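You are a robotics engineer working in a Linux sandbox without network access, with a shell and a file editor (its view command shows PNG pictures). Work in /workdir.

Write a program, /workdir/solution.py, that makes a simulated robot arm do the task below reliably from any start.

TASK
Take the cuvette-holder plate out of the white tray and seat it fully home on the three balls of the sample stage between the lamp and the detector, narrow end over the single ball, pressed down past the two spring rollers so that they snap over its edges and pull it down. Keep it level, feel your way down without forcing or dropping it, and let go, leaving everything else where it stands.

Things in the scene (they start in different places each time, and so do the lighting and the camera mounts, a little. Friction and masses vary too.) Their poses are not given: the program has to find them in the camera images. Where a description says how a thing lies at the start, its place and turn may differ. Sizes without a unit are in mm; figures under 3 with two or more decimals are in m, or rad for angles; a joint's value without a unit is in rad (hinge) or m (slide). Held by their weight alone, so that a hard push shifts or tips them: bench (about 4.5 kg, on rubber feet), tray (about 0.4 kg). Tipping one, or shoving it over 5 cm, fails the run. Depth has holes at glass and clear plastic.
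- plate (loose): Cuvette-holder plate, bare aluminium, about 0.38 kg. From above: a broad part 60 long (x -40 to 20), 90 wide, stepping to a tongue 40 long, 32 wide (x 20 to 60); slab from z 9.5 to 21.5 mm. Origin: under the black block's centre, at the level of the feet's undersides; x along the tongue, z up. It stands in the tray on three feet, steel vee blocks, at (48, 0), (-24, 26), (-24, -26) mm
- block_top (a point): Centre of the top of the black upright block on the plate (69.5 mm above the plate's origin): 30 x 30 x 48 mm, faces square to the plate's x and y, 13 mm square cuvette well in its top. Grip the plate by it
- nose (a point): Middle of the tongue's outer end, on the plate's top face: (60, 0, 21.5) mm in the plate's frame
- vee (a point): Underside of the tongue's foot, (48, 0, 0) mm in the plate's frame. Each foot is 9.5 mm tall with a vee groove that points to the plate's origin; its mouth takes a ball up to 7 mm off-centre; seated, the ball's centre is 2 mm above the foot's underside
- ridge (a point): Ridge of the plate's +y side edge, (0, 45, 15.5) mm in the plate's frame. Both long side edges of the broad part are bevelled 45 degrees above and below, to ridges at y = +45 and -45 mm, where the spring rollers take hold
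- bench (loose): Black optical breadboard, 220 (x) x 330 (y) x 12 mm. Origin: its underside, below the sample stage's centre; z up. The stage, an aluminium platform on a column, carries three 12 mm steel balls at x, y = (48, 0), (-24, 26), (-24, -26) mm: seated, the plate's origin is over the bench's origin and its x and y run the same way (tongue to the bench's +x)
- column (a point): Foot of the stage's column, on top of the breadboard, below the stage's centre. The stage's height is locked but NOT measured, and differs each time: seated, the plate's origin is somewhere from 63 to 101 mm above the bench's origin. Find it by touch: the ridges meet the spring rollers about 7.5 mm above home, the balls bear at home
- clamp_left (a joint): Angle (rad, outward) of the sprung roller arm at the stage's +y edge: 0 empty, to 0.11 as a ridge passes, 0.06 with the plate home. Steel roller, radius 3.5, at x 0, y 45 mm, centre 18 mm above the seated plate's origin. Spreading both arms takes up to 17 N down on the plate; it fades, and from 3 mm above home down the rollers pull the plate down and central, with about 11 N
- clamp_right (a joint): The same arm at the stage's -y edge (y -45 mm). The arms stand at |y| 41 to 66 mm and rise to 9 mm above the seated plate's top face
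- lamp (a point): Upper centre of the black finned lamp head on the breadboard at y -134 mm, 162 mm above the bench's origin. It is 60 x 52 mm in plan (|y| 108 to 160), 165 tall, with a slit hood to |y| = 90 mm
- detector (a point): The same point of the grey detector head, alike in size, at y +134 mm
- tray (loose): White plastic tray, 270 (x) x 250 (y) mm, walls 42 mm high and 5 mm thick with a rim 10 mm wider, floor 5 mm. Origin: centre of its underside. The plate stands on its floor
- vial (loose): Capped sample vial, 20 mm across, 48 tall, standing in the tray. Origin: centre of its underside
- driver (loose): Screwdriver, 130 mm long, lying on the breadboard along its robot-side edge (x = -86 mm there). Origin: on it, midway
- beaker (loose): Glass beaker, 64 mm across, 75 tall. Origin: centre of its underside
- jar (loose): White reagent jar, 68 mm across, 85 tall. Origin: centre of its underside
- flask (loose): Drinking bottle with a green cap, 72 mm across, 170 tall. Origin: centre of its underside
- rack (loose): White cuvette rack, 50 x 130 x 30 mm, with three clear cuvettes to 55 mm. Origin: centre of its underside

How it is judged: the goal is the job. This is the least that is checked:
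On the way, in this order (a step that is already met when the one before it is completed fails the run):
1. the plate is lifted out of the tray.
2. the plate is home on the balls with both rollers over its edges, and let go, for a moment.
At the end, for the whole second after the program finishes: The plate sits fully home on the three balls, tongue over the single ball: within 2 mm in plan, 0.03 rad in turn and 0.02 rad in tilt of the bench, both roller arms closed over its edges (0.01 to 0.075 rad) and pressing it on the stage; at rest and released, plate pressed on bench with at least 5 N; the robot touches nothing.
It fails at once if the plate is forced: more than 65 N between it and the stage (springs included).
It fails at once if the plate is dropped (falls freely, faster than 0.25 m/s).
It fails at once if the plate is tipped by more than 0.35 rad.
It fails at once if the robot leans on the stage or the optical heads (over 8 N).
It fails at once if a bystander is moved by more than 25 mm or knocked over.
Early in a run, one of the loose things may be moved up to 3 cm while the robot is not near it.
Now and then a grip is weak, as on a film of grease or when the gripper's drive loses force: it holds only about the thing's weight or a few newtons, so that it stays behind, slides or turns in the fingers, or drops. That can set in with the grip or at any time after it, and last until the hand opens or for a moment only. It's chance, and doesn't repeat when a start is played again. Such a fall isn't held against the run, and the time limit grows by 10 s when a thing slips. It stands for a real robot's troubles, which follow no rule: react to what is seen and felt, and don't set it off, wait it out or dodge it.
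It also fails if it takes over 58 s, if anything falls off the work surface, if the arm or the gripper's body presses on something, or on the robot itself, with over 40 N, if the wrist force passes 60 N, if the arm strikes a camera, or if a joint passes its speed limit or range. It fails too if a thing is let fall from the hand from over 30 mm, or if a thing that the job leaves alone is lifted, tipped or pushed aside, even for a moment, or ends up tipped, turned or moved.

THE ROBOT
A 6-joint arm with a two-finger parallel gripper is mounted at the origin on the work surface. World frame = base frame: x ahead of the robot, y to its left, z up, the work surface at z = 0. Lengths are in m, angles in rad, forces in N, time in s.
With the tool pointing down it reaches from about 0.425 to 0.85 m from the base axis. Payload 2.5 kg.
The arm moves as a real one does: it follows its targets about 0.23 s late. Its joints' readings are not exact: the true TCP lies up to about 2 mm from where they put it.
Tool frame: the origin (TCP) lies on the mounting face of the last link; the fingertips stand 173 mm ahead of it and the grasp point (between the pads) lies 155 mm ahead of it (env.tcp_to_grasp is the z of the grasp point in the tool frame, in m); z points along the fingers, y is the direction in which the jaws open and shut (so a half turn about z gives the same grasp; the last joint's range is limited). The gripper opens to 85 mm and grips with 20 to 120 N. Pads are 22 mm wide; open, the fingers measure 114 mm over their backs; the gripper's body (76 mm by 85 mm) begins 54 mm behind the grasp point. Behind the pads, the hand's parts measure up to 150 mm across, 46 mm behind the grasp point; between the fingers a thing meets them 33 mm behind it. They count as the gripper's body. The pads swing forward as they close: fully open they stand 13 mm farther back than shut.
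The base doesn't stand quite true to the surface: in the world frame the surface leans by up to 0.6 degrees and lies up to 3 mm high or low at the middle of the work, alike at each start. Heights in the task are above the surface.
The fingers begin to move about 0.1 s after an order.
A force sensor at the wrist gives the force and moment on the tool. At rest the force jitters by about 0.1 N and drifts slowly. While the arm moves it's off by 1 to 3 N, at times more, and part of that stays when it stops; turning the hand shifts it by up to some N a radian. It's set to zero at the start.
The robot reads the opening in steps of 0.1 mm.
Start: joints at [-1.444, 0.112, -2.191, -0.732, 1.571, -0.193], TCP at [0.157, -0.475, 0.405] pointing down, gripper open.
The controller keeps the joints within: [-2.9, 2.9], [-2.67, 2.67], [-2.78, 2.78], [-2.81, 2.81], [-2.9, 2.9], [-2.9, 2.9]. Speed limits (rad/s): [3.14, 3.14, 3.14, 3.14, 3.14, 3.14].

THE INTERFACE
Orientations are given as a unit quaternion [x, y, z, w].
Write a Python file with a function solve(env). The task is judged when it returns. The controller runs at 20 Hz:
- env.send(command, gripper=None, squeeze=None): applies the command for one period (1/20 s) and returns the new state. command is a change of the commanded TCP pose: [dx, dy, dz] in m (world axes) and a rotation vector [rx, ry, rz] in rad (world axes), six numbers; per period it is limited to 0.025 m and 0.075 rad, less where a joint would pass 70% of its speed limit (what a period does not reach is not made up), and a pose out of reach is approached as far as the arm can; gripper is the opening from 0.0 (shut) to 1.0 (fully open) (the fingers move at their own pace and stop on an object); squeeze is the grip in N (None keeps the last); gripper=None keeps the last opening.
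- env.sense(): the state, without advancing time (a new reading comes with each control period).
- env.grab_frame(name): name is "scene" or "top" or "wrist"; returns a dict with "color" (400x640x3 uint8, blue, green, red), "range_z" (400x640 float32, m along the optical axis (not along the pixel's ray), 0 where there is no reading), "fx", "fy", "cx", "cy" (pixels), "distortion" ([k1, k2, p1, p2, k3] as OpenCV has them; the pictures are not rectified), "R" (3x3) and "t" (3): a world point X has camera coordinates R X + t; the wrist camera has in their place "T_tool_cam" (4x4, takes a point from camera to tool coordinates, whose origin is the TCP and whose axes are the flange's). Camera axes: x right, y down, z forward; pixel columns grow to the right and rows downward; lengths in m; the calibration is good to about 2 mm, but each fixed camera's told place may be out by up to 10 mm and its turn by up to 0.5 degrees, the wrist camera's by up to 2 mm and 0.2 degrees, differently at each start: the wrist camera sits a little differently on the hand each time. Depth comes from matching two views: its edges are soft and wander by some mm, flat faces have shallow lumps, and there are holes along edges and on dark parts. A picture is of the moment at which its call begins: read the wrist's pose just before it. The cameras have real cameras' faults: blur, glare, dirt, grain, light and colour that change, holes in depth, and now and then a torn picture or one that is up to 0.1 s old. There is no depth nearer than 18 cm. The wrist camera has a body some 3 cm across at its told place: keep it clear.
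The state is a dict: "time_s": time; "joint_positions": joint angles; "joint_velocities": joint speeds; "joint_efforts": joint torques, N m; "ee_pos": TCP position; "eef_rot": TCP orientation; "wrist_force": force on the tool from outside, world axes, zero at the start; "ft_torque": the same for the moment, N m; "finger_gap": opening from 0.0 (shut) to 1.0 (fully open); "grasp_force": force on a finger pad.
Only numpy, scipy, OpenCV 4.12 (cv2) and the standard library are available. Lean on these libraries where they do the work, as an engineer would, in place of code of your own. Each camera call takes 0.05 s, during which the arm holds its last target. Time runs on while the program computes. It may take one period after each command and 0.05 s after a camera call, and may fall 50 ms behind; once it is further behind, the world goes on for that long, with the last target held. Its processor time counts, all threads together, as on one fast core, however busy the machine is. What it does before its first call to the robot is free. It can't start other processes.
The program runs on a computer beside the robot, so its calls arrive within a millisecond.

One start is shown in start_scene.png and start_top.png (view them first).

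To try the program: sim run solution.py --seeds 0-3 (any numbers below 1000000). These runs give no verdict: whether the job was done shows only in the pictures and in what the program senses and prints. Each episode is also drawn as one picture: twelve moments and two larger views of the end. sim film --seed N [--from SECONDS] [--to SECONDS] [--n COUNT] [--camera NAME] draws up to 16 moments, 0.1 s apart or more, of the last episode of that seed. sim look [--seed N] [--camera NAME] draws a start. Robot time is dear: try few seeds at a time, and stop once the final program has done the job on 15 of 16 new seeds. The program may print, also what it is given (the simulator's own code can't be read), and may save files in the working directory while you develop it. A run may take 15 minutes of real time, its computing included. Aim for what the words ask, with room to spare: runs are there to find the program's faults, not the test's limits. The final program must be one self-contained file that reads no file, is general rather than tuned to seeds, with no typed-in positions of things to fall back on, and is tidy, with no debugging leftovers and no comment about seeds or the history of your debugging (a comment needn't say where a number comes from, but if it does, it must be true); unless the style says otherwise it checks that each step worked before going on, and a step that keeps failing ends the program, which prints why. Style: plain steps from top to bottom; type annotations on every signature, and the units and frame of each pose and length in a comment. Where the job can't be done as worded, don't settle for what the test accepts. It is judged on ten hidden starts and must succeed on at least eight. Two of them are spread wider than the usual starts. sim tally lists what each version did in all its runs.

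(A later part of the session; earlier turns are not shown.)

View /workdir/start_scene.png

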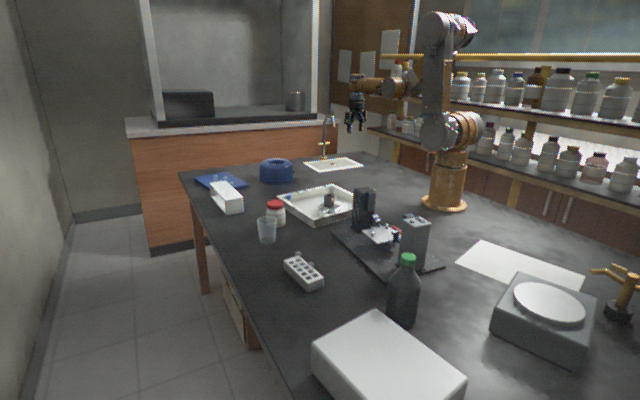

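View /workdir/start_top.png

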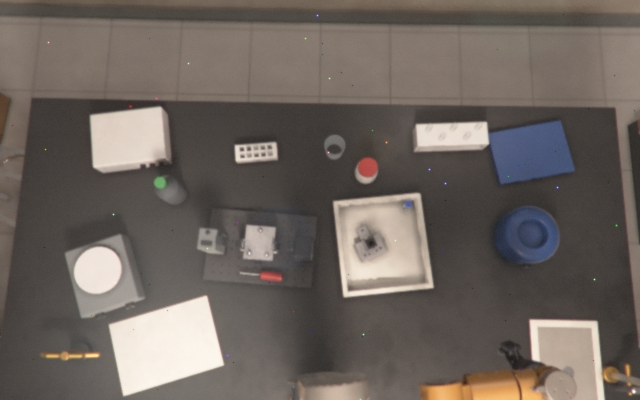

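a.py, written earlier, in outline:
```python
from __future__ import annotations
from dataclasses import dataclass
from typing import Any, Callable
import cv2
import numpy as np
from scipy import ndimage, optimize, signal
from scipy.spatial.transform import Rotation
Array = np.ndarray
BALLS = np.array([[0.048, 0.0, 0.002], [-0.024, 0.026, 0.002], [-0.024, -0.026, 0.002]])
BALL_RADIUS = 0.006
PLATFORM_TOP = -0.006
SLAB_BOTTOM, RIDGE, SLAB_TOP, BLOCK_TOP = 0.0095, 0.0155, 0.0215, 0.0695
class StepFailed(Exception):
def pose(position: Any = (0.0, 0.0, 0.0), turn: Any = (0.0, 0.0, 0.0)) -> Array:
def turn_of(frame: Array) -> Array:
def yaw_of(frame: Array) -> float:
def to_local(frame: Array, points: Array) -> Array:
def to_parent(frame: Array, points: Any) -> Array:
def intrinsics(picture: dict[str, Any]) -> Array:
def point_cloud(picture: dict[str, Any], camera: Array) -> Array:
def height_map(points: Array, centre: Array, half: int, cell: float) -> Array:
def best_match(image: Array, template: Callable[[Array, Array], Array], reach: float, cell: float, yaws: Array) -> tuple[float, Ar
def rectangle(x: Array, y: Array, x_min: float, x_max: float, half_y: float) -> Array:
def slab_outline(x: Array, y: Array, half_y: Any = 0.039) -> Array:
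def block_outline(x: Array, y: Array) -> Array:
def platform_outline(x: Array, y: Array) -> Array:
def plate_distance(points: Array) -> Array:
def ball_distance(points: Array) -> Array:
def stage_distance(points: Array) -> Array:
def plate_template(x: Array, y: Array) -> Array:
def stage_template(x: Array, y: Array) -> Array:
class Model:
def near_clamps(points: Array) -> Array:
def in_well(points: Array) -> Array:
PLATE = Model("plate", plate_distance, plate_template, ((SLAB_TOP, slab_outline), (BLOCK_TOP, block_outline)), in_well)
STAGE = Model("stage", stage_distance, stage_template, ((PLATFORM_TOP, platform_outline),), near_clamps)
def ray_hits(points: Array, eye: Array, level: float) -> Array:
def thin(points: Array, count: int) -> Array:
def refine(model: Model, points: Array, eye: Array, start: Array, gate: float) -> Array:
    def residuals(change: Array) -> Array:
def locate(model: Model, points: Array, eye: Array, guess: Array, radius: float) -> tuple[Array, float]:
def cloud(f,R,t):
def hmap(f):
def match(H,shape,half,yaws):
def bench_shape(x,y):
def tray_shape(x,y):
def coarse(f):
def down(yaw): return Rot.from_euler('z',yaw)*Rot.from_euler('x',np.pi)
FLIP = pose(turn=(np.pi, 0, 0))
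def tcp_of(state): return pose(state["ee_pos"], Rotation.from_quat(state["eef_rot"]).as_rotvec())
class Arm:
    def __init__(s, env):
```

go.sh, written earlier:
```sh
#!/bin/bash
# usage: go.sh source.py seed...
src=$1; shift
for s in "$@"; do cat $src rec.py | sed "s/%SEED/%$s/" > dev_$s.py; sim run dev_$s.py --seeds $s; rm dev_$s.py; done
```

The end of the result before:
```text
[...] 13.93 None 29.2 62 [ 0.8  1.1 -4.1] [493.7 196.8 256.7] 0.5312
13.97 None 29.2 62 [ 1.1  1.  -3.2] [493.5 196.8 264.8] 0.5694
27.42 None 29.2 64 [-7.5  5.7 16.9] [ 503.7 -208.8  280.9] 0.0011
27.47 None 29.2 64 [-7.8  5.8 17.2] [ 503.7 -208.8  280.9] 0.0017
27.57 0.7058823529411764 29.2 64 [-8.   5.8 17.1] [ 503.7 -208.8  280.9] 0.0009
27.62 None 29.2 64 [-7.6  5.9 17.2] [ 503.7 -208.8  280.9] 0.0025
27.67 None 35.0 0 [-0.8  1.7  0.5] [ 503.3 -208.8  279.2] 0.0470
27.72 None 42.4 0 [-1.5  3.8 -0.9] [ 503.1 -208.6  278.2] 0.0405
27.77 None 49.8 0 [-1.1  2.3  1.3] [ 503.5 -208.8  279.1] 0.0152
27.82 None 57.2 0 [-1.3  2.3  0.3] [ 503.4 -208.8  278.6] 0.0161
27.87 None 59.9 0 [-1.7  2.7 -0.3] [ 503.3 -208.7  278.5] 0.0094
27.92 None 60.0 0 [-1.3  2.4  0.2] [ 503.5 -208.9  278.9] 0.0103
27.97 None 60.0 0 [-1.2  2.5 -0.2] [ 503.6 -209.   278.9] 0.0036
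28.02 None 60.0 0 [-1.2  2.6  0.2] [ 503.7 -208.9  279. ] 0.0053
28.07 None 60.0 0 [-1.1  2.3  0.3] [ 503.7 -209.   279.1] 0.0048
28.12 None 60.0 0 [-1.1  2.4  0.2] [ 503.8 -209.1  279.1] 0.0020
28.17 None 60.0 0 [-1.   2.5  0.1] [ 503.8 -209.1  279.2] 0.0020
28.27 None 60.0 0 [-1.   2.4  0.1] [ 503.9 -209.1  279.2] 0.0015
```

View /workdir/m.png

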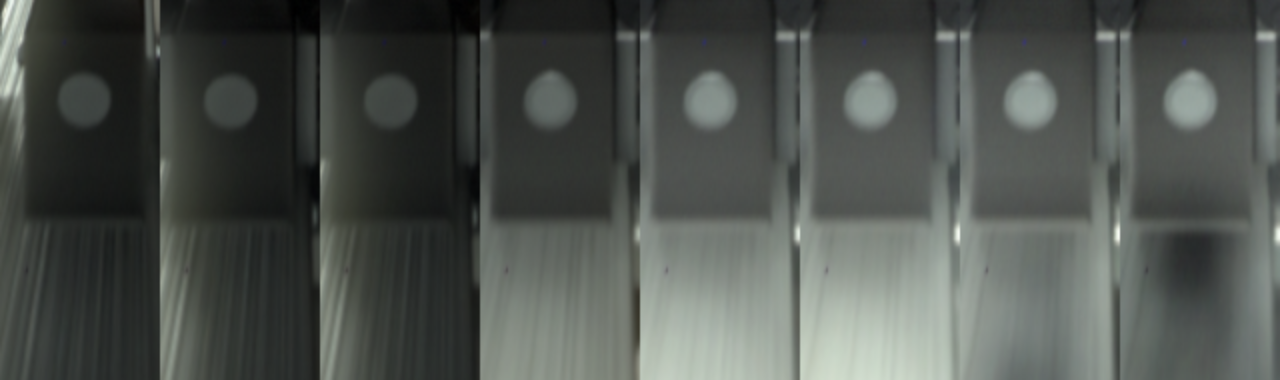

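```bash
cd /workdir; cat > solution.py <<'E'
"""Move the cuvette-holder plate from the tray to its seat on the sample stage.

Lengths are in m, angles in rad, forces in N, times in s. Poses are 4x4 matrices. Frames:
  world  the robot's base frame; poses and points are in it unless a comment says otherwise
  table  origin on the work surface, z along its normal
  plate  origin under the block at the feet's undersides, x along the tongue, z up
  stage  the plate's frame when the plate is home
  tool   origin at the TCP, z along the fingers, y along the jaws' travel, camera on the +x side
"""
from __future__ import annotations

from dataclasses import dataclass
from functools import lru_cache
from typing import Any, Callable, Sequence

import cv2
import numpy as np
from scipy import ndimage, optimize, signal
from scipy.spatial.transform import Rotation

Array = np.ndarray
Picture = dict[str, Any]
PlanFunction = Callable[[Array, Array], Array]  # of x and y (m) in a part's own frame

# The robot
PERIOD = 0.05  # s
FULL_GAP = 0.085  # m between the pads
WRIST_RANGE = 2.7  # rad, the last joint's range less a margin
NEAREST_REACH = 0.44  # m from the base axis, tool down
CAMERA_AHEAD = 0.084  # m, the wrist camera's x in the tool frame

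# The plate (m, plate frame)
RIDGE, SLAB_TOP, BLOCK_TOP = 0.0155, 0.0215, 0.0695  # heights
BLOCK_HALF = 0.015
DISC_HEIGHT, DISC_RADIUS = 0.0525, 0.0065  # light disc on the block's +y and -y faces, measured in pictures
PLATE_RADIUS = 0.062  # in plan, about the origin

# The stage (m, stage frame)
BALLS = np.array([[0.048, 0.0, 0.002], [-0.024, 0.026, 0.002], [-0.024, -0.026, 0.002]])  # centres
BALL_RADIUS = 0.006
PLATFORM_TOP = -0.006  # measured in depth pictures, as is its outline
HEAD_HEIGHT = 0.165  # m above the table: lamp and detector

# The job
LOOK_HEIGHT = 0.39  # m, world z of the TCP for a wide look with the wrist camera
GRIP_HEIGHT = 0.0425  # m, plate frame z of the grasp point: the fingertips just clear the slab
OPEN_GAP = 0.060  # m between the pads, around the block
SQUEEZE, HARD_SQUEEZE = 70.0, 120.0  # N
HOVER = 0.050  # m, stage frame z of the plate while it passes over the roller arms
STANDOFF = 0.125  # m, stage frame x of the plate while it passes the optical heads
ROLLER_PUSH, HOME_PUSH, REST_PUSH = 24.0, 13.0, 3.0  # N down: past the rollers, on the balls, on letting go
ATTEMPTS = 4


class StepFailed(Exception):
    """A step failed in a way that ends the program."""


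class StartOver(Exception):
    """An attempt failed, but the plate is resting on something and can be picked up again."""


# ---------------------------------------------------------------- poses

def pose(position: Sequence[float] = (0.0, 0.0, 0.0), turn: Sequence[float] = (0.0, 0.0, 0.0)) -> Array:
    """Pose from a position (m) and a rotation vector (rad)."""
    result = np.eye(4)
    result[:3, :3] = Rotation.from_rotvec(turn).as_matrix()
    result[:3, 3] = position
    return result


def pointing_down(position: Sequence[float], yaw: float) -> Array:
    """Tool pose at a position (m), z down, x turned by yaw (rad) from the parent frame's x."""
    return pose(position, (0.0, 0.0, yaw)) @ pose(turn=(np.pi, 0.0, 0.0))


def raised(frame: Array, height: float) -> Array:
    """The same pose, higher by height (m) along world z."""
    return pose((0.0, 0.0, height)) @ frame


def turn_of(frame: Array) -> Array:
    return Rotation.from_matrix(frame[:3, :3]).as_rotvec()


def yaw_of(frame: Array) -> float:
    return float(np.arctan2(frame[1, 0], frame[0, 0]))


def tilt_of(frame: Array) -> float:
    return float(np.arccos(np.clip(frame[2, 2], -1.0, 1.0)))


def azimuth_of(point: Array) -> float:
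    return float(np.arctan2(point[1], point[0]))


def to_local(frame: Array, points: Array) -> Array:
    return (points - frame[:3, 3]) @ frame[:3, :3]


def to_parent(frame: Array, points: Any) -> Array:
    return np.asarray(points) @ frame[:3, :3].T + frame[:3, 3]


def levelled(frame: Array, table: Array) -> Array:
    """The pose with its z axis turned onto the table's normal."""
    return pose(frame[:3, 3], turn_of(table)) @ pose(turn=(0.0, 0.0, yaw_of(frame)))


# ---------------------------------------------------------------- shapes of the parts
# Outlines and distances are signed (m, negative inside) and take coordinates in the part's frame.

def rectangle(x: Array, y: Array, x_min: float, x_max: float, half_y: float | Array) -> Array:
    return np.maximum(np.maximum(x_min - x, x - x_max), np.abs(y) - half_y)


def slab_outline(x: Array, y: Array, half_y: float | Array = 0.039) -> Array:
    """Broad part and tongue; by default of the top face, which ends at the bevels."""
    return np.minimum(rectangle(x, y, -0.040, 0.020, half_y), rectangle(x, y, 0.0, 0.060, 0.016))


def block_outline(x: Array, y: Array) -> Array:
    return rectangle(x, y, -BLOCK_HALF, BLOCK_HALF, BLOCK_HALF)


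def platform_outline(x: Array, y: Array) -> Array:
    return rectangle(x, y, -0.038, 0.058, 0.042)


def heads_outline(x: Array, y: Array) -> Array:
    """Lamp and detector with their hoods."""
    return rectangle(x, np.abs(y) - 0.125, -0.030, 0.030, 0.035)


def plate_distance(points: Array) -> Array:
    x, y, z = points.T
    from_ridge = np.abs(z - RIDGE)
    slab = np.maximum(slab_outline(x, y, 0.045 - from_ridge), from_ridge - (SLAB_TOP - RIDGE))
    block = np.maximum(block_outline(x, y), np.maximum(z - BLOCK_TOP, RIDGE - z))
    return np.minimum(slab, block)


def stage_distance(points: Array) -> Array:
    x, y, z = points.T
    platform = np.maximum(platform_outline(x, y), np.maximum(z - PLATFORM_TOP, PLATFORM_TOP - 0.006 - z))
    balls = np.min([np.linalg.norm(points - ball, axis=1) for ball in BALLS], axis=0) - BALL_RADIUS
    return np.minimum(platform, balls)


def in_cuvette_well(points: Array) -> Array:
    return np.max(np.abs(points[:, :2]), axis=1) < 0.009


def on_roller_arms(points: Array) -> Array:
    return (np.abs(points[:, 0] - 0.003) < 0.019) & (np.abs(points[:, 1]) > 0.036)


def plate_template(x: Array, y: Array) -> Array:
    """Weights for map cells that lie below, level with and above the slab's top."""
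    slab, block = slab_outline(x, y, 0.042), block_outline(x, y) < 0
    face, around = (slab < 0) & ~block, (slab > 0.002) & (slab < 0.014)
    return np.dstack([0.5 * around - (slab < 0), 1.0 * face - around - block, 2.0 * block - face])


def stage_template(x: Array, y: Array) -> Array:
    """Weights for map cells that lie below, level with and above the platform's top."""
    platform, arms = platform_outline(x, y), rectangle(x, np.abs(y) - 0.053, -0.012, 0.012, 0.012)
    balls = np.any([np.hypot(x - ball[0], y - ball[1]) < BALL_RADIUS for ball in BALLS], axis=0)
    face, around = (platform < 0) & ~balls, (platform > 0.002) & (platform < 0.014) & (arms > 0.004)
    return np.dstack([0.5 * around - face, 1.0 * face - around - balls, 3.0 * balls + (arms < 0) - face])


def bench_template(x: Array, y: Array) -> Array:
    """Weights for map cells as high as the optical heads."""
    heads = rectangle(x, np.abs(y) - 0.134, -0.030, 0.030, 0.026)
    return 1.0 * (heads < 0) - 0.5 * ((heads > 0.015) & (heads < 0.035))


def tray_template(x: Array, y: Array) -> Array:
    """Weights for map cells as high as the tray's rim."""
    from_rim = np.abs(rectangle(x, y, -0.137, 0.137, 0.127))
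    return 1.0 * (from_rim < 0.008) - 0.5 * (np.abs(from_rim - 0.026) < 0.008)


@dataclass(frozen=True)
class Model:
    """What is needed to find a part in depth pictures."""
    distance: Callable[[Array], Array]
    unmodelled: Callable[[Array], Array]  # picks the points to ignore
    template: PlanFunction
    faces: tuple[tuple[float, PlanFunction], ...]  # z (m, part's frame) and outline of each top face, main one first
    lowest: float  # m above the table: least height of the main face


PLATE = Model(plate_distance, in_cuvette_well, plate_template,
              ((SLAB_TOP, slab_outline), (BLOCK_TOP, block_outline)), 0.013)
STAGE = Model(stage_distance, on_roller_arms, stage_template, ((PLATFORM_TOP, platform_outline),), 0.040)


# ---------------------------------------------------------------- seeing

@dataclass(frozen=True)
class View:
    points: Array  # Nx3 (m, world)
    eye: Array  # the camera's centre (m, world)


def intrinsics(picture: Picture) -> Array:
    return np.array([[picture["fx"], 0.0, picture["cx"]], [0.0, picture["fy"], picture["cy"]], [0.0, 0.0, 1.0]])


@lru_cache
def pixel_rays(matrix: tuple[float, ...], distortion: tuple[float, ...], shape: tuple[int, int]) -> Array:
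    """For each pixel, its ray in the camera's frame, scaled to z = 1."""
    pixels = np.dstack(np.indices(shape, dtype=np.float32)[::-1]).reshape(-1, 1, 2)
    rays = cv2.undistortPoints(pixels, np.reshape(matrix, (3, 3)), np.array(distortion))
    return np.dstack([rays.reshape(*shape, 2), np.ones(shape)])


def point_cloud(picture: Picture, camera: Array) -> Array:
    """The depth readings as points (m, world), given the camera's pose."""
    depth = picture["range_z"]
    rays = pixel_rays(tuple(intrinsics(picture).ravel()), tuple(picture["distortion"]), depth.shape)
    return to_parent(camera, (rays * depth[..., None])[depth > 0])


def thinned(points: Array, count: int) -> Array:
    return points[::len(points) // count + 1]


def fit_table(points: Array) -> Array:
    """The table's pose from points (m, world) of which many lie on it."""
    points = thinned(points[np.abs(points[:, 2]) < 0.03], 5000)
    if len(points) < 200:
        raise StepFailed("the work surface is not in view")
    plan = np.c_[points[:, :2], np.ones(len(points))]
    slope_x, slope_y, height = optimize.least_squares(
        lambda plane: plan @ plane - points[:, 2], [0.0, 0.0, np.median(points[:, 2])],
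        loss="cauchy", f_scale=0.002, gtol=None).x
    return pose((0.0, 0.0, height), (slope_y, -slope_x, 0.0))


def height_map(points: Array, centre: Array, reach: float, cell: float) -> Array:
    """Highest z (m; NaN if unseen) per cell of a square about centre; rows run along x, columns along y."""
    half = int(reach / cell)
    index = np.rint((points[:, :2] - centre[:2]) / cell).astype(int) + half
    inside = np.all((index >= 0) & (index <= 2 * half), axis=1)
    heights = np.full((2 * half + 1, 2 * half + 1), np.nan)
    np.fmax.at(heights, (index[inside, 0], index[inside, 1]), points[inside, 2])
    return heights


def best_match(image: Array, template: PlanFunction, reach: float, cell: float,
               yaws: Array) -> tuple[float, Array, float]:
    """Score (1 at best), xy from the map's centre (m) and yaw (rad) at which a template fits best."""
    half = int(reach / cell)
    weights = template(*np.mgrid[-half:half + 1, -half:half + 1] * cell).astype(np.float32)
    weights /= np.maximum(weights, 0).sum()
    padded = cv2.copyMakeBorder(image.astype(np.float32), half, half, half, half, cv2.BORDER_CONSTANT)
    matches = []
    for yaw in yaws:
        turned = cv2.warpAffine(weights, cv2.getRotationMatrix2D((half, half), np.degrees(yaw), 1.0), weights.shape[:2])
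        _, score, _, (column, row) = cv2.minMaxLoc(cv2.matchTemplate(padded, turned, cv2.TM_CCORR))
        matches.append((score, (np.array([row, column]) - len(image) // 2) * cell, float(yaw)))
    return max(matches, key=lambda match: match[0])


def ray_crossings(points: Array, eye: Array, level: float) -> Array:
    """x and y (m) at which the rays from eye to the points cross the plane z = level."""
    return (eye + (points - eye) * ((level - eye[2]) / (points[:, 2:] - eye[2])))[:, :2].T


def refine(model: Model, view: View, start: Array, gate: float) -> Array:
    """Improve a part's pose: points within gate (m) must lie on it, and rays that pass it must miss it."""
    points, eye = to_local(start, view.points), to_local(start, view.eye)
    points = points[~model.unmodelled(points)]
    level, outline = model.faces[0]
    near = points[np.abs(model.distance(points)) < gate]
    if len(near) < 200:
        return start
    flat = (outline(*near[:, :2].T) < -gate) & (np.abs(near[:, 2] - level) < 0.002)
    stride = np.count_nonzero(~flat) // 2500 + 1
    surface = np.vstack([thinned(near[flat], 800), near[~flat][::stride]])
    passing = []
    for level, outline in model.faces:
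        lower = points[points[:, 2] < level - max(gate, 0.004)]
        passing.append(lower[np.abs(outline(*ray_crossings(lower, eye, level))) < gate][::stride])

    def misfit(change: Array) -> Array:
        moved = pose(change[:3], change[3:])
        parts = [model.distance(to_local(moved, surface))]
        for (face_level, face_outline), beyond in zip(model.faces, passing):
            crossings = ray_crossings(to_local(moved, beyond), to_local(moved, eye), face_level)
            parts.append(np.minimum(face_outline(*crossings), 0.0))
        return np.concatenate(parts)

    change = optimize.least_squares(misfit, np.zeros(6), loss="soft_l1", f_scale=0.0007,
                                    x_scale=[1, 1, 1, 25, 25, 25], ftol=1e-3, gtol=None, max_nfev=10).x
    return start @ pose(change[:3], change[3:])


def agreement(model: Model, view: View, found: Array) -> float:
    """Share of the rays, on the part's main face or just round it, that agree with its pose: the lesser."""
    points, eye = to_local(found, view.points), to_local(found, view.eye)
    points = points[~model.unmodelled(points)]
    level, outline = model.faces[0]
    margin = outline(*ray_crossings(points, eye, level))
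    on_part = np.abs(model.distance(points)) < 0.003
    face, around = margin < -0.002, (margin > 0.002) & (margin < 0.008)
    if np.count_nonzero(face) < 1000 or np.count_nonzero(around) < 300:
        return 0.0
    return float(min(on_part[face].mean(), (on_part | (points[:, 2] < level - 0.003))[around].mean()))


def locate(model: Model, view: View, table: Array, near: Array, radius: float,
           yaw: float | None = None) -> Array | None:
    """Pose of a part within radius (m) of near (m, world), and turned about as yaw (rad) if that is known."""
    cell, band = 0.003, 0.006  # m
    centre = to_local(table, near)
    heights = height_map(to_local(table, view.points), centre, radius + PLATE_RADIUS, cell)
    counts, levels = np.histogram(heights[np.isfinite(heights)], np.arange(model.lowest, 0.16, 0.002))
    areas = np.convolve(counts, np.ones(3), "same") * cell ** 2
    yaws = np.radians(np.arange(0, 360, 10)) if yaw is None else yaw + np.radians(np.arange(-15, 16, 5))
    matches = []
    for level in levels[signal.find_peaks(areas, height=0.0006, distance=4)[0]] + 0.001:
        classes = np.dstack([heights < level - band, np.abs(heights - level) <= band, heights > level + band])
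        score, offset, turn = best_match(classes, model.template, 0.078, cell, yaws)
        matches.append((score, table @ pose((*(centre[:2] + offset), level - model.faces[0][0]), (0.0, 0.0, turn))))
    for _, found in sorted(matches, key=lambda match: -match[0])[:2]:
        close = View(view.points[np.max(np.abs(view.points[:, :2] - found[:2, 3]), axis=1) < 0.14], view.eye)
        for gate in (0.007, 0.004, 0.0025):
            found = refine(model, close, found, gate)
        if agreement(model, close, found) > 0.75:
            return found
    return None


def find_disc(picture: Picture, expected: float) -> Array | None:
    """Tool-frame y and z (m) of the disc on the gripped block; expected is its z in a true grip."""
    cell = 0.0005  # m
    z, y = np.mgrid[expected - 0.018:expected + 0.050:cell, -0.017:0.017:cell]
    face = to_local(picture["T_tool_cam"], np.c_[np.full(z.size, BLOCK_HALF), y.ravel(), z.ravel()])
    pixels = cv2.projectPoints(face, np.zeros(3), np.zeros(3), intrinsics(picture), picture["distortion"])[0]
    grey = cv2.cvtColor(picture["color"], cv2.COLOR_BGR2GRAY)
    flat = cv2.remap(grey, pixels.reshape(*z.shape, 2).astype(np.float32), None, cv2.INTER_LINEAR)
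    half = round(1.4 * DISC_RADIUS / cell)
    disc = np.hypot(*np.mgrid[-half:half + 1, -half:half + 1] * cell) < DISC_RADIUS
    template = cv2.GaussianBlur(disc.astype(np.float32), (0, 0), 1.2)
    _, score, _, (column, row) = cv2.minMaxLoc(cv2.matchTemplate(flat.astype(np.float32), template, cv2.TM_CCOEFF_NORMED))
    return np.array([y[0, column + half], z[row + half, 0]]) if score > 0.68 else None


# ---------------------------------------------------------------- moving

class Arm:
    """Keeps the commanded TCP pose (world) and the latest state."""

    def __init__(self, env: Any) -> None:
        self.env = env
        self.state = env.sense()
        self.target = self.tcp()

    def tcp(self) -> Array:
        """The measured TCP pose."""
        return pose(self.state["ee_pos"], Rotation.from_quat(self.state["eef_rot"]).as_rotvec())

    def force(self) -> Array:
        """Force on the tool (N, world axes)."""
        return np.asarray(self.state["wrist_force"])

    def gap(self) -> float:
        """Distance between the pads (m)."""
        return self.state["finger_gap"] * FULL_GAP

    def step(self, target: Array) -> None:
        change = np.r_[target[:3, 3] - self.target[:3, 3], turn_of(target @ np.linalg.inv(self.target))]
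        self.state = self.env.send(change)
        self.target = target

    def wait(self, seconds: float) -> Array:
        """Hold still; returns the mean force (N, world axes)."""
        forces = []
        for _ in range(round(seconds / PERIOD)):
            self.step(self.target)
            forces.append(self.force())
        return np.mean(forces, axis=0)

    def settle(self) -> None:
        """Wait until the arm has caught up with its target."""
        self.wait(0.2)
        for _ in range(20):
            if np.max(np.abs(self.state["joint_velocities"])) < 0.015:
                return
            self.wait(PERIOD)

    def set_fingers(self, gap: float, squeeze: float | None = None) -> None:
        """Order a gap (m) and a squeeze (N), without waiting for the fingers."""
        self.state = self.env.send(np.zeros(6), gripper=gap / FULL_GAP, squeeze=squeeze)

    def wrist_angle(self, goal: Array) -> float:
        """The last joint's angle (rad) at a tool-down pose, to within about 0.05."""
        here = self.tcp()
        angle = (self.state["joint_positions"][5] + azimuth_of(goal[:3, 3]) - azimuth_of(here[:3, 3])
                 - yaw_of(goal) + yaw_of(here))
        return float((angle + np.pi) % (2 * np.pi) - np.pi)

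    def move(self, goal: Array, speed: float = 0.3, via: Sequence[Array] = (), limit: float = 15.0,
             watch: Callable[[], None] | None = None) -> None:
        """Go to a TCP pose at speed (m/s) through the via points (m, world), calling watch each period.

        Stops and fails if the force changes by more than limit (N).
        """
        start, resting = self.target, self.force()
        corners = np.array([start[:3, 3], *via, goal[:3, 3]])
        along = np.r_[0.0, np.cumsum(np.linalg.norm(np.diff(corners, axis=0), axis=1) + 1e-9)]
        # Turn the way that keeps the last joint in its range, even if that is the long way round.
        twist = azimuth_of(corners[-1]) - azimuth_of(corners[0]) + self.wrist_angle(start) - self.wrist_angle(goal)
        swing = turn_of(np.linalg.inv(pose(turn=(0.0, 0.0, twist)) @ start) @ goal)
        seconds = max(along[-1] / speed, (abs(twist) + np.linalg.norm(swing)) / 1.35)
        steps, ramp = int(seconds / PERIOD) + 1, 6
        for share in np.cumsum(np.convolve(np.ones(steps) / steps, np.ones(ramp) / ramp)):
            target = pose(turn=(0.0, 0.0, twist * share)) @ start @ pose(turn=swing * share)
            target[:3, 3] = [np.interp(share * along[-1], along, axis) for axis in corners.T]
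            self.step(target)
            if np.linalg.norm(self.force() - resting) > limit:
                self.halt()
                raise StepFailed("the hand met something on its way")
            if watch:
                watch()

    def halt(self) -> None:
        """Draw the target back to where the arm is, so that it does not run on."""
        here = self.tcp()[:3, 3]
        while (distance := np.linalg.norm(here - self.target[:3, 3])) > 1e-6:
            self.step(pose((here - self.target[:3, 3]) * min(1.0, 0.02 / distance)) @ self.target)

    def look(self) -> View:
        """Come to rest and merge two depth pictures from the wrist camera."""
        self.settle()
        clouds = []
        for _ in range(2):
            self.state = self.env.sense()
            picture = self.env.grab_frame("wrist")
            camera = self.tcp() @ picture["T_tool_cam"]
            clouds.append(point_cloud(picture, camera))
        # The controller does not make up for what it could not reach, so take the pose it has come to.
        self.wait(0.1)
        if np.abs(self.tcp() - self.target).max() > 0.003:
            self.wait(0.3)
            self.target = self.tcp()
        return View(np.vstack(clouds), camera[:3, 3])


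class Grip:
    """The plate in the hand: where it sits there, and whether it stays."""

    def __init__(self, arm: Arm, side: int) -> None:
        self.arm = arm
        self.side = side  # the camera is on the plate's +y (1) or -y (-1) side
        self.true_grip = hand_on_plate(arm, side)
        self.disc_expected = self.true_grip[2, 3] - DISC_HEIGHT  # m, tool z
        self.disc_at_first: Array | None = None  # m, tool y and z
        self.disc_in_view = False
        self.sideways = 0.0  # m, tool y: the jaws centre the block, so this is the camera's own error
        self.slide = 0.0  # m, tool z: how far the plate has slid out of the fingers
        self.next_picture = 0.0  # s
        self.tightened = False

    def hand_for(self, plate: Array) -> Array:
        """The TCP pose that puts the plate at a pose, as the wrist camera would see it."""
        return plate @ self.true_grip @ pose((0.0, -self.sideways, -self.slide))

    def plate(self) -> Array:
        """The plate's present pose."""
        return self.arm.tcp() @ np.linalg.inv(self.hand_for(np.eye(4)))

    def measure(self) -> None:
        """Find the plate's place in the fingers, and squeeze harder if it has slid."""
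        disc = find_disc(self.arm.env.grab_frame("wrist"), self.disc_expected)
        self.next_picture = self.arm.state["time_s"] + 0.3
        if disc is not None and self.disc_at_first is None and abs(disc[1] - self.disc_expected) < 0.006:
            self.disc_at_first, self.sideways = disc, float(np.clip(disc[0], -0.004, 0.004))
        self.disc_in_view = (disc is not None and self.disc_at_first is not None
                             and abs(disc[0] - self.disc_at_first[0]) < 0.003)
        if self.disc_in_view:
            self.slide = disc[1] - self.disc_at_first[1]
        if abs(self.slide) > 0.0025:
            self.tighten("the plate is sliding in the fingers")

    def tighten(self, reason: str) -> None:
        if not self.tightened:
            print(f"Squeezing harder: {reason}.")
            self.tightened = True
            self.arm.set_fingers(0.0, HARD_SQUEEZE)

    def watch(self) -> None:
        """To be called each period while the plate is held."""
        if self.arm.gap() < 1.5 * BLOCK_HALF:
            self.arm.halt()
            raise StartOver("the plate slipped out of the fingers")
        if self.arm.state["grasp_force"] < 0.4 * SQUEEZE:
            self.tighten("the grip has lost force")
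        if self.arm.state["time_s"] >= self.next_picture:
            self.measure()

    def move(self, plate: Array, speed: float, via: Sequence[Array] = (), limit: float = 15.0) -> None:
        """Carry the plate to a pose, its origin passing through the via points (m, world)."""
        goal = self.hand_for(plate)
        self.arm.move(goal, speed, [point + goal[:3, 3] - plate[:3, 3] for point in via], limit, self.watch)


def hand_on_plate(arm: Arm, side: int) -> Array:
    """The gripping TCP pose in the plate's frame: jaws along x, clear of the roller arms and the hoods."""
    return pointing_down((0.0, 0.0, GRIP_HEIGHT + arm.env.tcp_to_grasp), side * np.pi / 2)


# ---------------------------------------------------------------- the steps

@dataclass
class Scene:
    table: Array  # pose
    stage: Array  # pose
    tray: Array  # centre (m, world)
    tall: Array  # Nx3 (m, world): tops of whatever stands higher than the tray, apart from the bench


def survey(arm: Arm) -> Scene:
    """Place things roughly with the top camera."""
    centre, reach, cell = np.array([0.55, 0.0]), 0.65, 0.005  # m, world
    for _ in range(3):
        picture = arm.env.grab_frame("top")
        points = point_cloud(picture, pose(-picture["t"] @ picture["R"], Rotation.from_matrix(picture["R"].T).as_rotvec()))
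        points = points[(points[:, 0] > 0.22) & (np.abs(points[:, 2]) < 0.21)]
        table = fit_table(points)
        heights = height_map(to_local(table, points), centre, reach, cell)
        distance, nearest = ndimage.distance_transform_edt(np.isnan(heights), return_indices=True)
        heights = ndimage.median_filter(np.where(distance < 4, heights[tuple(nearest)], 0.0), 3)
        yaws = np.radians(np.arange(-90, 90, 4))
        bench_score, bench_xy, yaw = best_match(heights > HEAD_HEIGHT - 0.03, bench_template, 0.2, cell, yaws)
        tray_score, tray_xy, _ = best_match(np.abs(heights - 0.042) < 0.02, tray_template, 0.23, cell, yaws)
        if min(bench_score, tray_score) > 0.4:
            stage = pose((*(centre + bench_xy), 0.0), (0.0, 0.0, yaw))
            cells = np.argwhere(heights > 0.07)
            tall = np.c_[centre + (cells - len(heights) // 2) * cell, heights[tuple(cells.T)]]
            off_bench = rectangle(*to_local(stage, tall)[:, :2].T, -0.075, 0.075, 0.19) > 0
            return Scene(table, stage, np.r_[centre + tray_xy, 0.0], tall[off_bench])
    raise StepFailed("the top camera does not show both the bench and the tray")


def look_down_on(arm: Arm, point: Array, yaw: float, attempt: int) -> View:
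    """A wide wrist view of a point (m, world); each attempt is from another place, to move glare and holes."""
    back, aside = ((0.04, 0.0), (0.0, 0.04), (0.06, -0.04))[attempt]  # m, tool frame
    goal = pointing_down((point[0], point[1], LOOK_HEIGHT), yaw) @ pose((-back, aside, 0.0))
    goal[:2, 3] *= max(1.0, NEAREST_REACH / np.linalg.norm(goal[:2, 3]))
    if arm.target[2, 3] < LOOK_HEIGHT - 0.01:
        arm.move(raised(arm.target, LOOK_HEIGHT - arm.target[2, 3]), 0.25)
    midway = (arm.target[:3, 3] + goal[:3, 3]) / 2
    midway[:2] *= max(1.0, NEAREST_REACH / np.linalg.norm(midway[:2]))
    arm.move(goal, 0.42, [midway])
    return arm.look()


def find_stage(arm: Arm, scene: Scene) -> None:
    """Measure the table and the stage with the wrist camera."""
    for attempt in range(3):
        view = look_down_on(arm, scene.stage[:3, 3], yaw_of(scene.stage), attempt)
        off_bench = rectangle(*to_local(scene.stage, view.points)[:, :2].T, -0.11, 0.11, 0.165) > 0.03
        scene.table = fit_table(view.points[off_bench])
        stage = locate(STAGE, view, scene.table, scene.stage[:3, 3], 0.06)
        if stage is not None:
            scene.stage = levelled(stage, scene.table)
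            return
    raise StepFailed("the wrist camera does not find the stage")


def find_plate(arm: Arm, scene: Scene, near: Array) -> Array:
    """The plate's pose, from a wide look around a point (m, world)."""
    for attempt in range(3):
        plate = locate(PLATE, look_down_on(arm, near, azimuth_of(near), attempt), scene.table, near, 0.14)
        if plate is not None:
            return plate
    raise StepFailed("the wrist camera does not find the plate standing on its feet")


def obstacle_height(scene: Scene, points: Array, radius: float) -> float:
    """Height (m above the table) of the tallest thing within radius (m) of any of the points (m, world)."""
    doubt = 0.035  # m, in the top camera's positions
    distances = np.linalg.norm(scene.tall[:, None, :2] - points[:, :2], axis=2).min(axis=1)
    by_heads = heads_outline(*to_local(scene.stage, points)[:, :2].T).min() < radius
    return float(scene.tall[distances < radius + doubt, 2].max(initial=HEAD_HEIGHT if by_heads else 0.0))


def over_stage(plate: Array, scene: Scene) -> bool:
    x, y, z = to_local(scene.stage, plate[:3, 3])
    return bool(abs(x) < 0.06 and abs(y) < 0.03 and z > -0.02)


def choose_side(arm: Arm, scene: Scene, plate: Array) -> int:
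    """Which side of the plate the camera goes: within the wrist's range, clear of things, least turning."""
    def cost(side: int) -> tuple[bool, bool, float]:
        grip = hand_on_plate(arm, side)
        at_plate, at_stage = arm.wrist_angle(plate @ grip), arm.wrist_angle(scene.stage @ grip)
        camera = to_parent(plate @ grip, [[CAMERA_AHEAD, 0.0, 0.03]])
        return (max(abs(at_plate), abs(at_stage)) > WRIST_RANGE,
                obstacle_height(scene, camera, 0.035) > camera[0, 2] - 0.03,
                abs(at_plate - arm.wrist_angle(arm.target)) + 2 * abs(at_stage - at_plate))
    return min((1, -1), key=cost)


def look_closely(arm: Arm, scene: Scene, plate: Array, side: int) -> Array | None:
    """The plate's pose, seen from just above with the hand turned as for gripping it."""
    above = levelled(plate, scene.table) @ hand_on_plate(arm, side)
    for back, height in ((0.02, 0.095), (0.0, 0.12), (0.035, 0.13)):  # m, from the gripping pose
        arm.move(raised(above, height) @ pose((-back, 0.0, 0.0)), 0.25)
        found = locate(PLATE, arm.look(), scene.table, plate[:3, 3], 0.045, yaw_of(plate))
        if found is not None:
            return found
    return None


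def grasp(arm: Arm, scene: Scene, plate: Array, side: int) -> Grip:
    """Close the fingers on the block."""
    if tilt_of(np.linalg.inv(scene.table) @ plate) < 0.03:
        plate = levelled(plate, scene.table)
    hand = plate @ hand_on_plate(arm, side)
    arm.set_fingers(OPEN_GAP, SQUEEZE)
    arm.move(hand @ pose((0.0, 0.0, -0.06)), 0.15)
    arm.move(hand, 0.09, limit=10.0)
    arm.settle()
    arm.set_fingers(0.0, SQUEEZE)
    arm.wait(0.5)
    if abs(arm.gap() - 2 * BLOCK_HALF) > 0.004:
        raise StartOver(f"the fingers closed to {1000 * arm.gap():.0f} mm, which is not the block's width")
    grip = Grip(arm, side)
    grip.measure()
    return grip


def lift(arm: Arm, grip: Grip) -> None:
    """Lift the plate a little and check that it has come along; if not, set it back."""
    resting = arm.target
    arm.move(raised(resting, 0.018), 0.05, limit=35.0, watch=grip.watch)
    arm.wait(0.2)
    grip.measure()
    if grip.slide > 0.004:
        arm.move(raised(resting, min(grip.slide, 0.018)), 0.04)
        arm.settle()
        raise StartOver("the plate stayed behind in the lift")


def carry_to_bench(arm: Arm, scene: Scene, grip: Grip) -> None:
    """Carry the plate round the optical heads to the front of the stage, and measure the stage from there."""
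    def standoff(attempt: int) -> Array:
        x, y, z = ((STANDOFF, 0.04, HOVER), (STANDOFF, 0.06, HOVER + 0.03), (STANDOFF - 0.01, 0.02, HOVER + 0.05))[attempt]
        return scene.stage @ pose((x, -grip.side * y, z))

    plate, goal = grip.plate(), standoff(0)
    aside = to_local(scene.stage, plate[:3, 3])[1]  # m, stage y
    corner = to_parent(scene.stage, (STANDOFF, np.clip(aside, -0.25, 0.25), HOVER))
    route = np.vstack([np.linspace(plate[:3, 3], corner, 15), np.linspace(corner, goal[:3, 3], 15)])
    corner[2] = goal[2, 3] = max(goal[2, 3], obstacle_height(scene, route, PLATE_RADIUS + 0.01) + 0.035)
    grip.move(raised(levelled(plate, scene.table), goal[2, 3] - plate[2, 3]), 0.16)
    grip.move(goal, 0.28, [corner])
    for attempt in range(3):
        if attempt:
            grip.move(standoff(attempt), 0.15)
        stage = locate(STAGE, arm.look(), scene.table, scene.stage[:3, 3], 0.045, yaw_of(scene.stage))
        grip.watch()
        if stage is not None:
            shift = np.linalg.norm(stage[:3, 3] - scene.stage[:3, 3])
            scene.stage = levelled(stage, scene.table)
            if shift < 0.010 or attempt:
                return
    raise StepFailed("the wrist camera does not find the stage again")


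def line_up(arm: Arm, scene: Scene, grip: Grip) -> None:
    """Bring the plate, level, to just above the rollers."""
    if over_stage(grip.plate(), scene):
        grip.move(raised(grip.plate(), 0.02), 0.08, limit=35.0)
    grip.move(scene.stage @ pose((0.0, 0.0, HOVER)), 0.18, limit=10.0)
    grip.measure()
    if grip.disc_in_view:
        grip.move(scene.stage @ pose((0.0, 0.0, 0.017)), 0.06, limit=10.0)
    arm.settle()


def yield_to(arm: Arm, stage: Array, force: Array, push: float) -> None:
    """One period of force control: give way sideways, and press down with push (N); force is in stage axes."""
    sideways = np.sign(force[:2]) * np.maximum(np.abs(force[:2]) - 0.8, 0.0)
    velocity = np.r_[np.clip(0.0008 * sideways, -0.005, 0.005), 0.0003 * (force[2] - push)]  # m/s, stage axes
    arm.step(pose(stage[:3, :3] @ velocity * PERIOD) @ arm.target)


def press_home(arm: Arm, scene: Scene, grip: Grip) -> None:
    """Feel down past the rollers until the balls bear, then ease off."""
    hanging = arm.wait(0.2)
    borne = 0.0  # s for which the push has been met
    for _ in range(round(14.0 / PERIOD)):
        force = (arm.force() - hanging) @ scene.stage[:3, :3]
        x, y, z = to_local(scene.stage, grip.plate()[:3, 3])
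        if np.hypot(x, y) > 0.012 or z < -0.015:
            raise StartOver("the plate did not find the balls")
        past_rollers = z < 0.003
        push = HOME_PUSH if past_rollers else ROLLER_PUSH
        borne = borne + PERIOD if force[2] > push - 3.0 else 0.0
        if borne > (0.25 if past_rollers else 1.0):
            break
        yield_to(arm, scene.stage, force, push)
        grip.watch()
    else:
        raise StepFailed("the plate does not come to rest on the stage")
    for _ in range(round(0.4 / PERIOD)):
        yield_to(arm, scene.stage, (arm.force() - hanging) @ scene.stage[:3, :3], REST_PUSH)


def let_go(arm: Arm) -> None:
    """Open the fingers and draw them back off the block."""
    arm.set_fingers(OPEN_GAP, SQUEEZE)
    for _ in range(round(2.0 / PERIOD)):
        arm.wait(PERIOD)
        if arm.gap() > OPEN_GAP - 0.003:
            arm.move(arm.target @ pose((0.0, 0.0, -0.055)), 0.15)
            return
    raise StepFailed("the fingers do not open")


def is_home(plate: Array, stage: Array) -> bool:
    """Home as far as the camera can tell: on one roller the plate tilts 0.08 rad, on both it is 7.5 mm high."""
    offset = np.linalg.inv(stage) @ plate
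    return bool(np.hypot(*offset[:2, 3]) < 0.005 and abs(offset[2, 3]) < 0.003
                and tilt_of(offset) < 0.03 and abs(yaw_of(offset)) < 0.04)


def seat_plate(arm: Arm) -> None:
    scene = survey(arm)
    find_stage(arm, scene)
    plate = find_plate(arm, scene, scene.tray)
    for attempt in range(ATTEMPTS + 1):
        side = choose_side(arm, scene, plate)
        seen = look_closely(arm, scene, plate, side)
        if seen is None:
            plate = find_plate(arm, scene, plate[:3, 3])
            continue
        plate = seen
        if is_home(plate, scene.stage):
            print("The plate is home.")
            return
        if attempt == ATTEMPTS:
            break
        try:
            grip = grasp(arm, scene, plate, side)
            lift(arm, grip)
            if not over_stage(plate, scene):
                carry_to_bench(arm, scene, grip)
            line_up(arm, scene, grip)
            press_home(arm, scene, grip)
            plate = scene.stage
            let_go(arm)
        except StartOver as trouble:
            print(f"Starting over: {trouble}.")
            below_hand = (arm.tcp() @ np.linalg.inv(hand_on_plate(arm, side)))[:3, 3]
            let_go(arm)
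            if np.linalg.norm(below_hand - plate[:3, 3]) > 0.03:
                plate = find_plate(arm, scene, below_hand)
    raise StepFailed(f"the plate is not home after {ATTEMPTS} attempts")


def solve(env: Any) -> None:
    cv2.setNumThreads(1)
    try:
        seat_plate(Arm(env))
    except StepFailed as failure:
        print(f"Stopped: {failure}.")
E
cat > rec.py <<'E'


# ---- development recorder
import pickle as _pk, traceback as _tb
_solve = solve
_E=[]
def _now(): return _E[0].sense()['time_s']
def _show(F): return 'None' if F is None else '%s n%s yaw %.3f'%(np.round(F[:3,3]*1e3,1),np.round(F[:2,2]*1e3),yaw_of(F))
_ag=agreement; _AG=[]
def agreement(*a):
    r=_ag(*a); _AG.append(round(r,2)); return r
_lo=locate
def locate(m,*a):
    r=_lo(m,*a); print('  %.1f'%_now(),'stage' if m is STAGE else 'plate',_show(r),_AG); _AG.clear(); return r
_ih=is_home
def is_home(p,s):
    o=np.linalg.inv(s)@p
    if np.linalg.norm(o[:3,3])<.05: print('  rel',_show(o))
    return _ih(p,s)
_me=Grip.measure; _SL=[]
def _m(s):
    _me(s); _SL.append((_now(),s.slide,s.disc_in_view))
Grip.measure=_m
_yt=yield_to; _PR=[]
def yield_to(arm,st,f,push):
    _PR.append((arm.state['time_s'],*f,push,*to_local(st,_G[-1].plate()[:3,3])*1e3)); _yt(arm,st,f,push)
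_ph=press_home; _G=[]
def press_home(arm,sc,g):
    _G.append(g); n=len(_PR)
    try: _ph(arm,sc,g)
    finally:
        a=np.array(_PR[n:])
        if len(a): print('  press %.1f-%.1f side %d sideways %.1f peakFz %.1f lat %.1f end xyz %s slides %.1f..%.1f seen %d/%d'%(a[0,0],a[-1,0],g.side,g.sideways*1e3,a[:,3].max(),np.hypot(a[:,1],a[:,2]).max(),np.round(a[-1,5:],1),min(s[1] for s in _SL)*1e3,max(s[1] for s in _SL)*1e3,sum(s[2] for s in _SL),len(_SL)))
class _Rec:
    def __init__(s, env): s.env=env; s.log=[]; s.frames=[]; s.tcp_to_grasp=env.tcp_to_grasp
    def sense(s): return s.env.sense()
    def send(s,c,gripper=None,squeeze=None):
        gripper,squeeze=_fault(s,gripper,squeeze)
        r=s.env.send(c,gripper=gripper,squeeze=squeeze); s.log.append((np.array(c),gripper,squeeze,r)); return r
    def grab_frame(s,n):
        st=s.env.sense(); f=s.env.grab_frame(n); s.frames.append(dict(f,s=st,name=n)); return f
def _fault(s,g,q): return g,q
#FAULT
def solve(env):
    r=_Rec(env); _E.append(env)
    try: _solve(r)
    except Exception: print(_tb.format_exc()); raise
    finally:
        print('  end %.1f'%_now())
        _pk.dump({'log':r.log,'frames':r.frames,'press':_PR,'slide':_SL},open('d/last_%s.pkl'%SEED,'wb'))
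E
./go.sh solution.py 0 2 3
```

```text
seed 0: stopped at 26.38 s: the program stopped with an error, or used up its computing time (26.38 s, 0.98 s of it while the program computed)
  peaks (forces smoothed over 0.04 s; joint_speed as a share of its limit): {'wrist_N': 13.44, 'joint_speed': 0.54}
  printed:
    Traceback (most recent call last):
      File "/workdir/dev_0.py", line 826, in solve
        _pk.dump({'log':r.log,'frames':r.frames,'press':_PR,'slide':_SL},open('d/last_%s.pkl'%0,'wb'))
        ~~~~~~~~^^^^^^^^^^^^^^^^^^^^^^^^^^^^^^^^^^^^^^^^^^^^^^^^^^^^^^^^^^^^^^^^^^^^^^^^^^^^^^^^^^^^^^
    OSError: [Errno 27] File too large
      3.6 stage [458.4 226.4 102.5] n[ -1. -14.] yaw -0.197 [1.0]
      6.1 plate [ 517.1 -238.     8. ] n[ -6. -10.] yaw 2.078 [0.98]
      7.9 plate [ 516.8 -239.5    8.2] n[ -1. -10.] yaw 2.090 [0.99]
      15.9 stage [460.9 226.2 102.3] n[ -4. -11.] yaw -0.201 [0.99]
      press 18.8-24.1 side -1 sideways -0.5 peakFz 18.1 lat 11.0 end xyz [-0.9 -0.8  0.7] slides 0.0..0.5 seen 39/39
      26.4 plate [460.7 225.9 102.5] n[ -8. -13.] yaw -0.202 [0.9]
      rel [-0.2 -0.4  0.3] n[-6. -1.] yaw -0.000
    The plate is home.
      end 26.4
seed 0 drawn, picture: /workdir/pics/film_9_0.png
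1 run
seed 2: stopped at 26.47 s: the program stopped with an error, or used up its computing time (26.47 s, 1.18 s of it while the program computed)
  peaks (forces smoothed over 0.04 s; joint_speed as a share of its limit): {'wrist_N': 13.48, 'joint_speed': 0.42}
  printed:
    Traceback (most recent call last):
      File "/workdir/dev_2.py", line 826, in solve
        _pk.dump({'log':r.log,'frames':r.frames,'press':_PR,'slide':_SL},open('d/last_%s.pkl'%2,'wb'))
        ~~~~~~~~^^^^^^^^^^^^^^^^^^^^^^^^^^^^^^^^^^^^^^^^^^^^^^^^^^^^^^^^^^^^^^^^^^^^^^^^^^^^^^^^^^^^^^
    OSError: [Errno 27] File too large
      3.6 stage [431.5 243.2  89.8] n[ -2. -11.] yaw -0.169 [1.0]
      6.0 plate [ 599.7 -146.8    7.3] n[-4. -4.] yaw -3.039 [0.99]
      8.3 plate [ 601.9 -146.2    7.4] n[-4. -9.] yaw -3.045 [0.99]
      16.7 stage [433.  242.1  89.7] n[ -6. -11.] yaw -0.171 [0.99]
      press 19.5-24.1 side 1 sideways -1.0 peakFz 13.3 lat 11.6 end xyz [-1.2 -1.5  0.4] slides 0.0..0.5 seen 39/39
      26.5 plate [431.4 241.4  90. ] n[-3. -9.] yaw -0.179 [0.9]
      rel [-1.5 -1.   0.2] n[-1. -0.] yaw -0.008
    The plate is home.
      end 26.5
seed 2 drawn, picture: /workdir/pics/film_10_2.png
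1 run
seed 3: stopped at 24.12 s: the program stopped with an error, or used up its computing time (24.12 s, 0.68 s of it while the program computed)
  peaks (forces smoothed over 0.04 s; joint_speed as a share of its limit): {'wrist_N': 15.56, 'joint_speed': 0.42}
  printed:
    Traceback (most recent call last):
      File "/workdir/dev_3.py", line 826, in solve
        _pk.dump({'log':r.log,'frames':r.frames,'press':_PR,'slide':_SL},open('d/last_%s.pkl'%3,'wb'))
        ~~~~~~~~^^^^^^^^^^^^^^^^^^^^^^^^^^^^^^^^^^^^^^^^^^^^^^^^^^^^^^^^^^^^^^^^^^^^^^^^^^^^^^^^^^^^^^
    OSError: [Errno 27] File too large
      2.6 stage [ 462.  -211.7   93. ] n[-2. -9.] yaw 0.031 [1.0]
      4.8 plate [569.8 181.2  10.5] n[-4. -7.] yaw 0.105 [0.99]
      7.0 plate [569.1 180.1  10.7] n[ -3. -12.] yaw 0.108 [0.99]
      14.5 stage [ 461.  -211.9   93.1] n[-2. -6.] yaw 0.024 [0.99]
      press 17.3-21.9 side 1 sideways -1.0 peakFz 15.7 lat 10.8 end xyz [-0.5 -0.3  0. ] slides 0.0..0.5 seen 35/35
      24.1 plate [ 460.3 -212.6   93.1] n[ -7. -10.] yaw 0.025 [0.9]
      rel [-0.8 -0.7  0. ] n[-3. -1.] yaw 0.001
    The plate is home.
      end 24.1
seed 3 drawn, picture: /workdir/pics/film_11_3.png
1 run
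```

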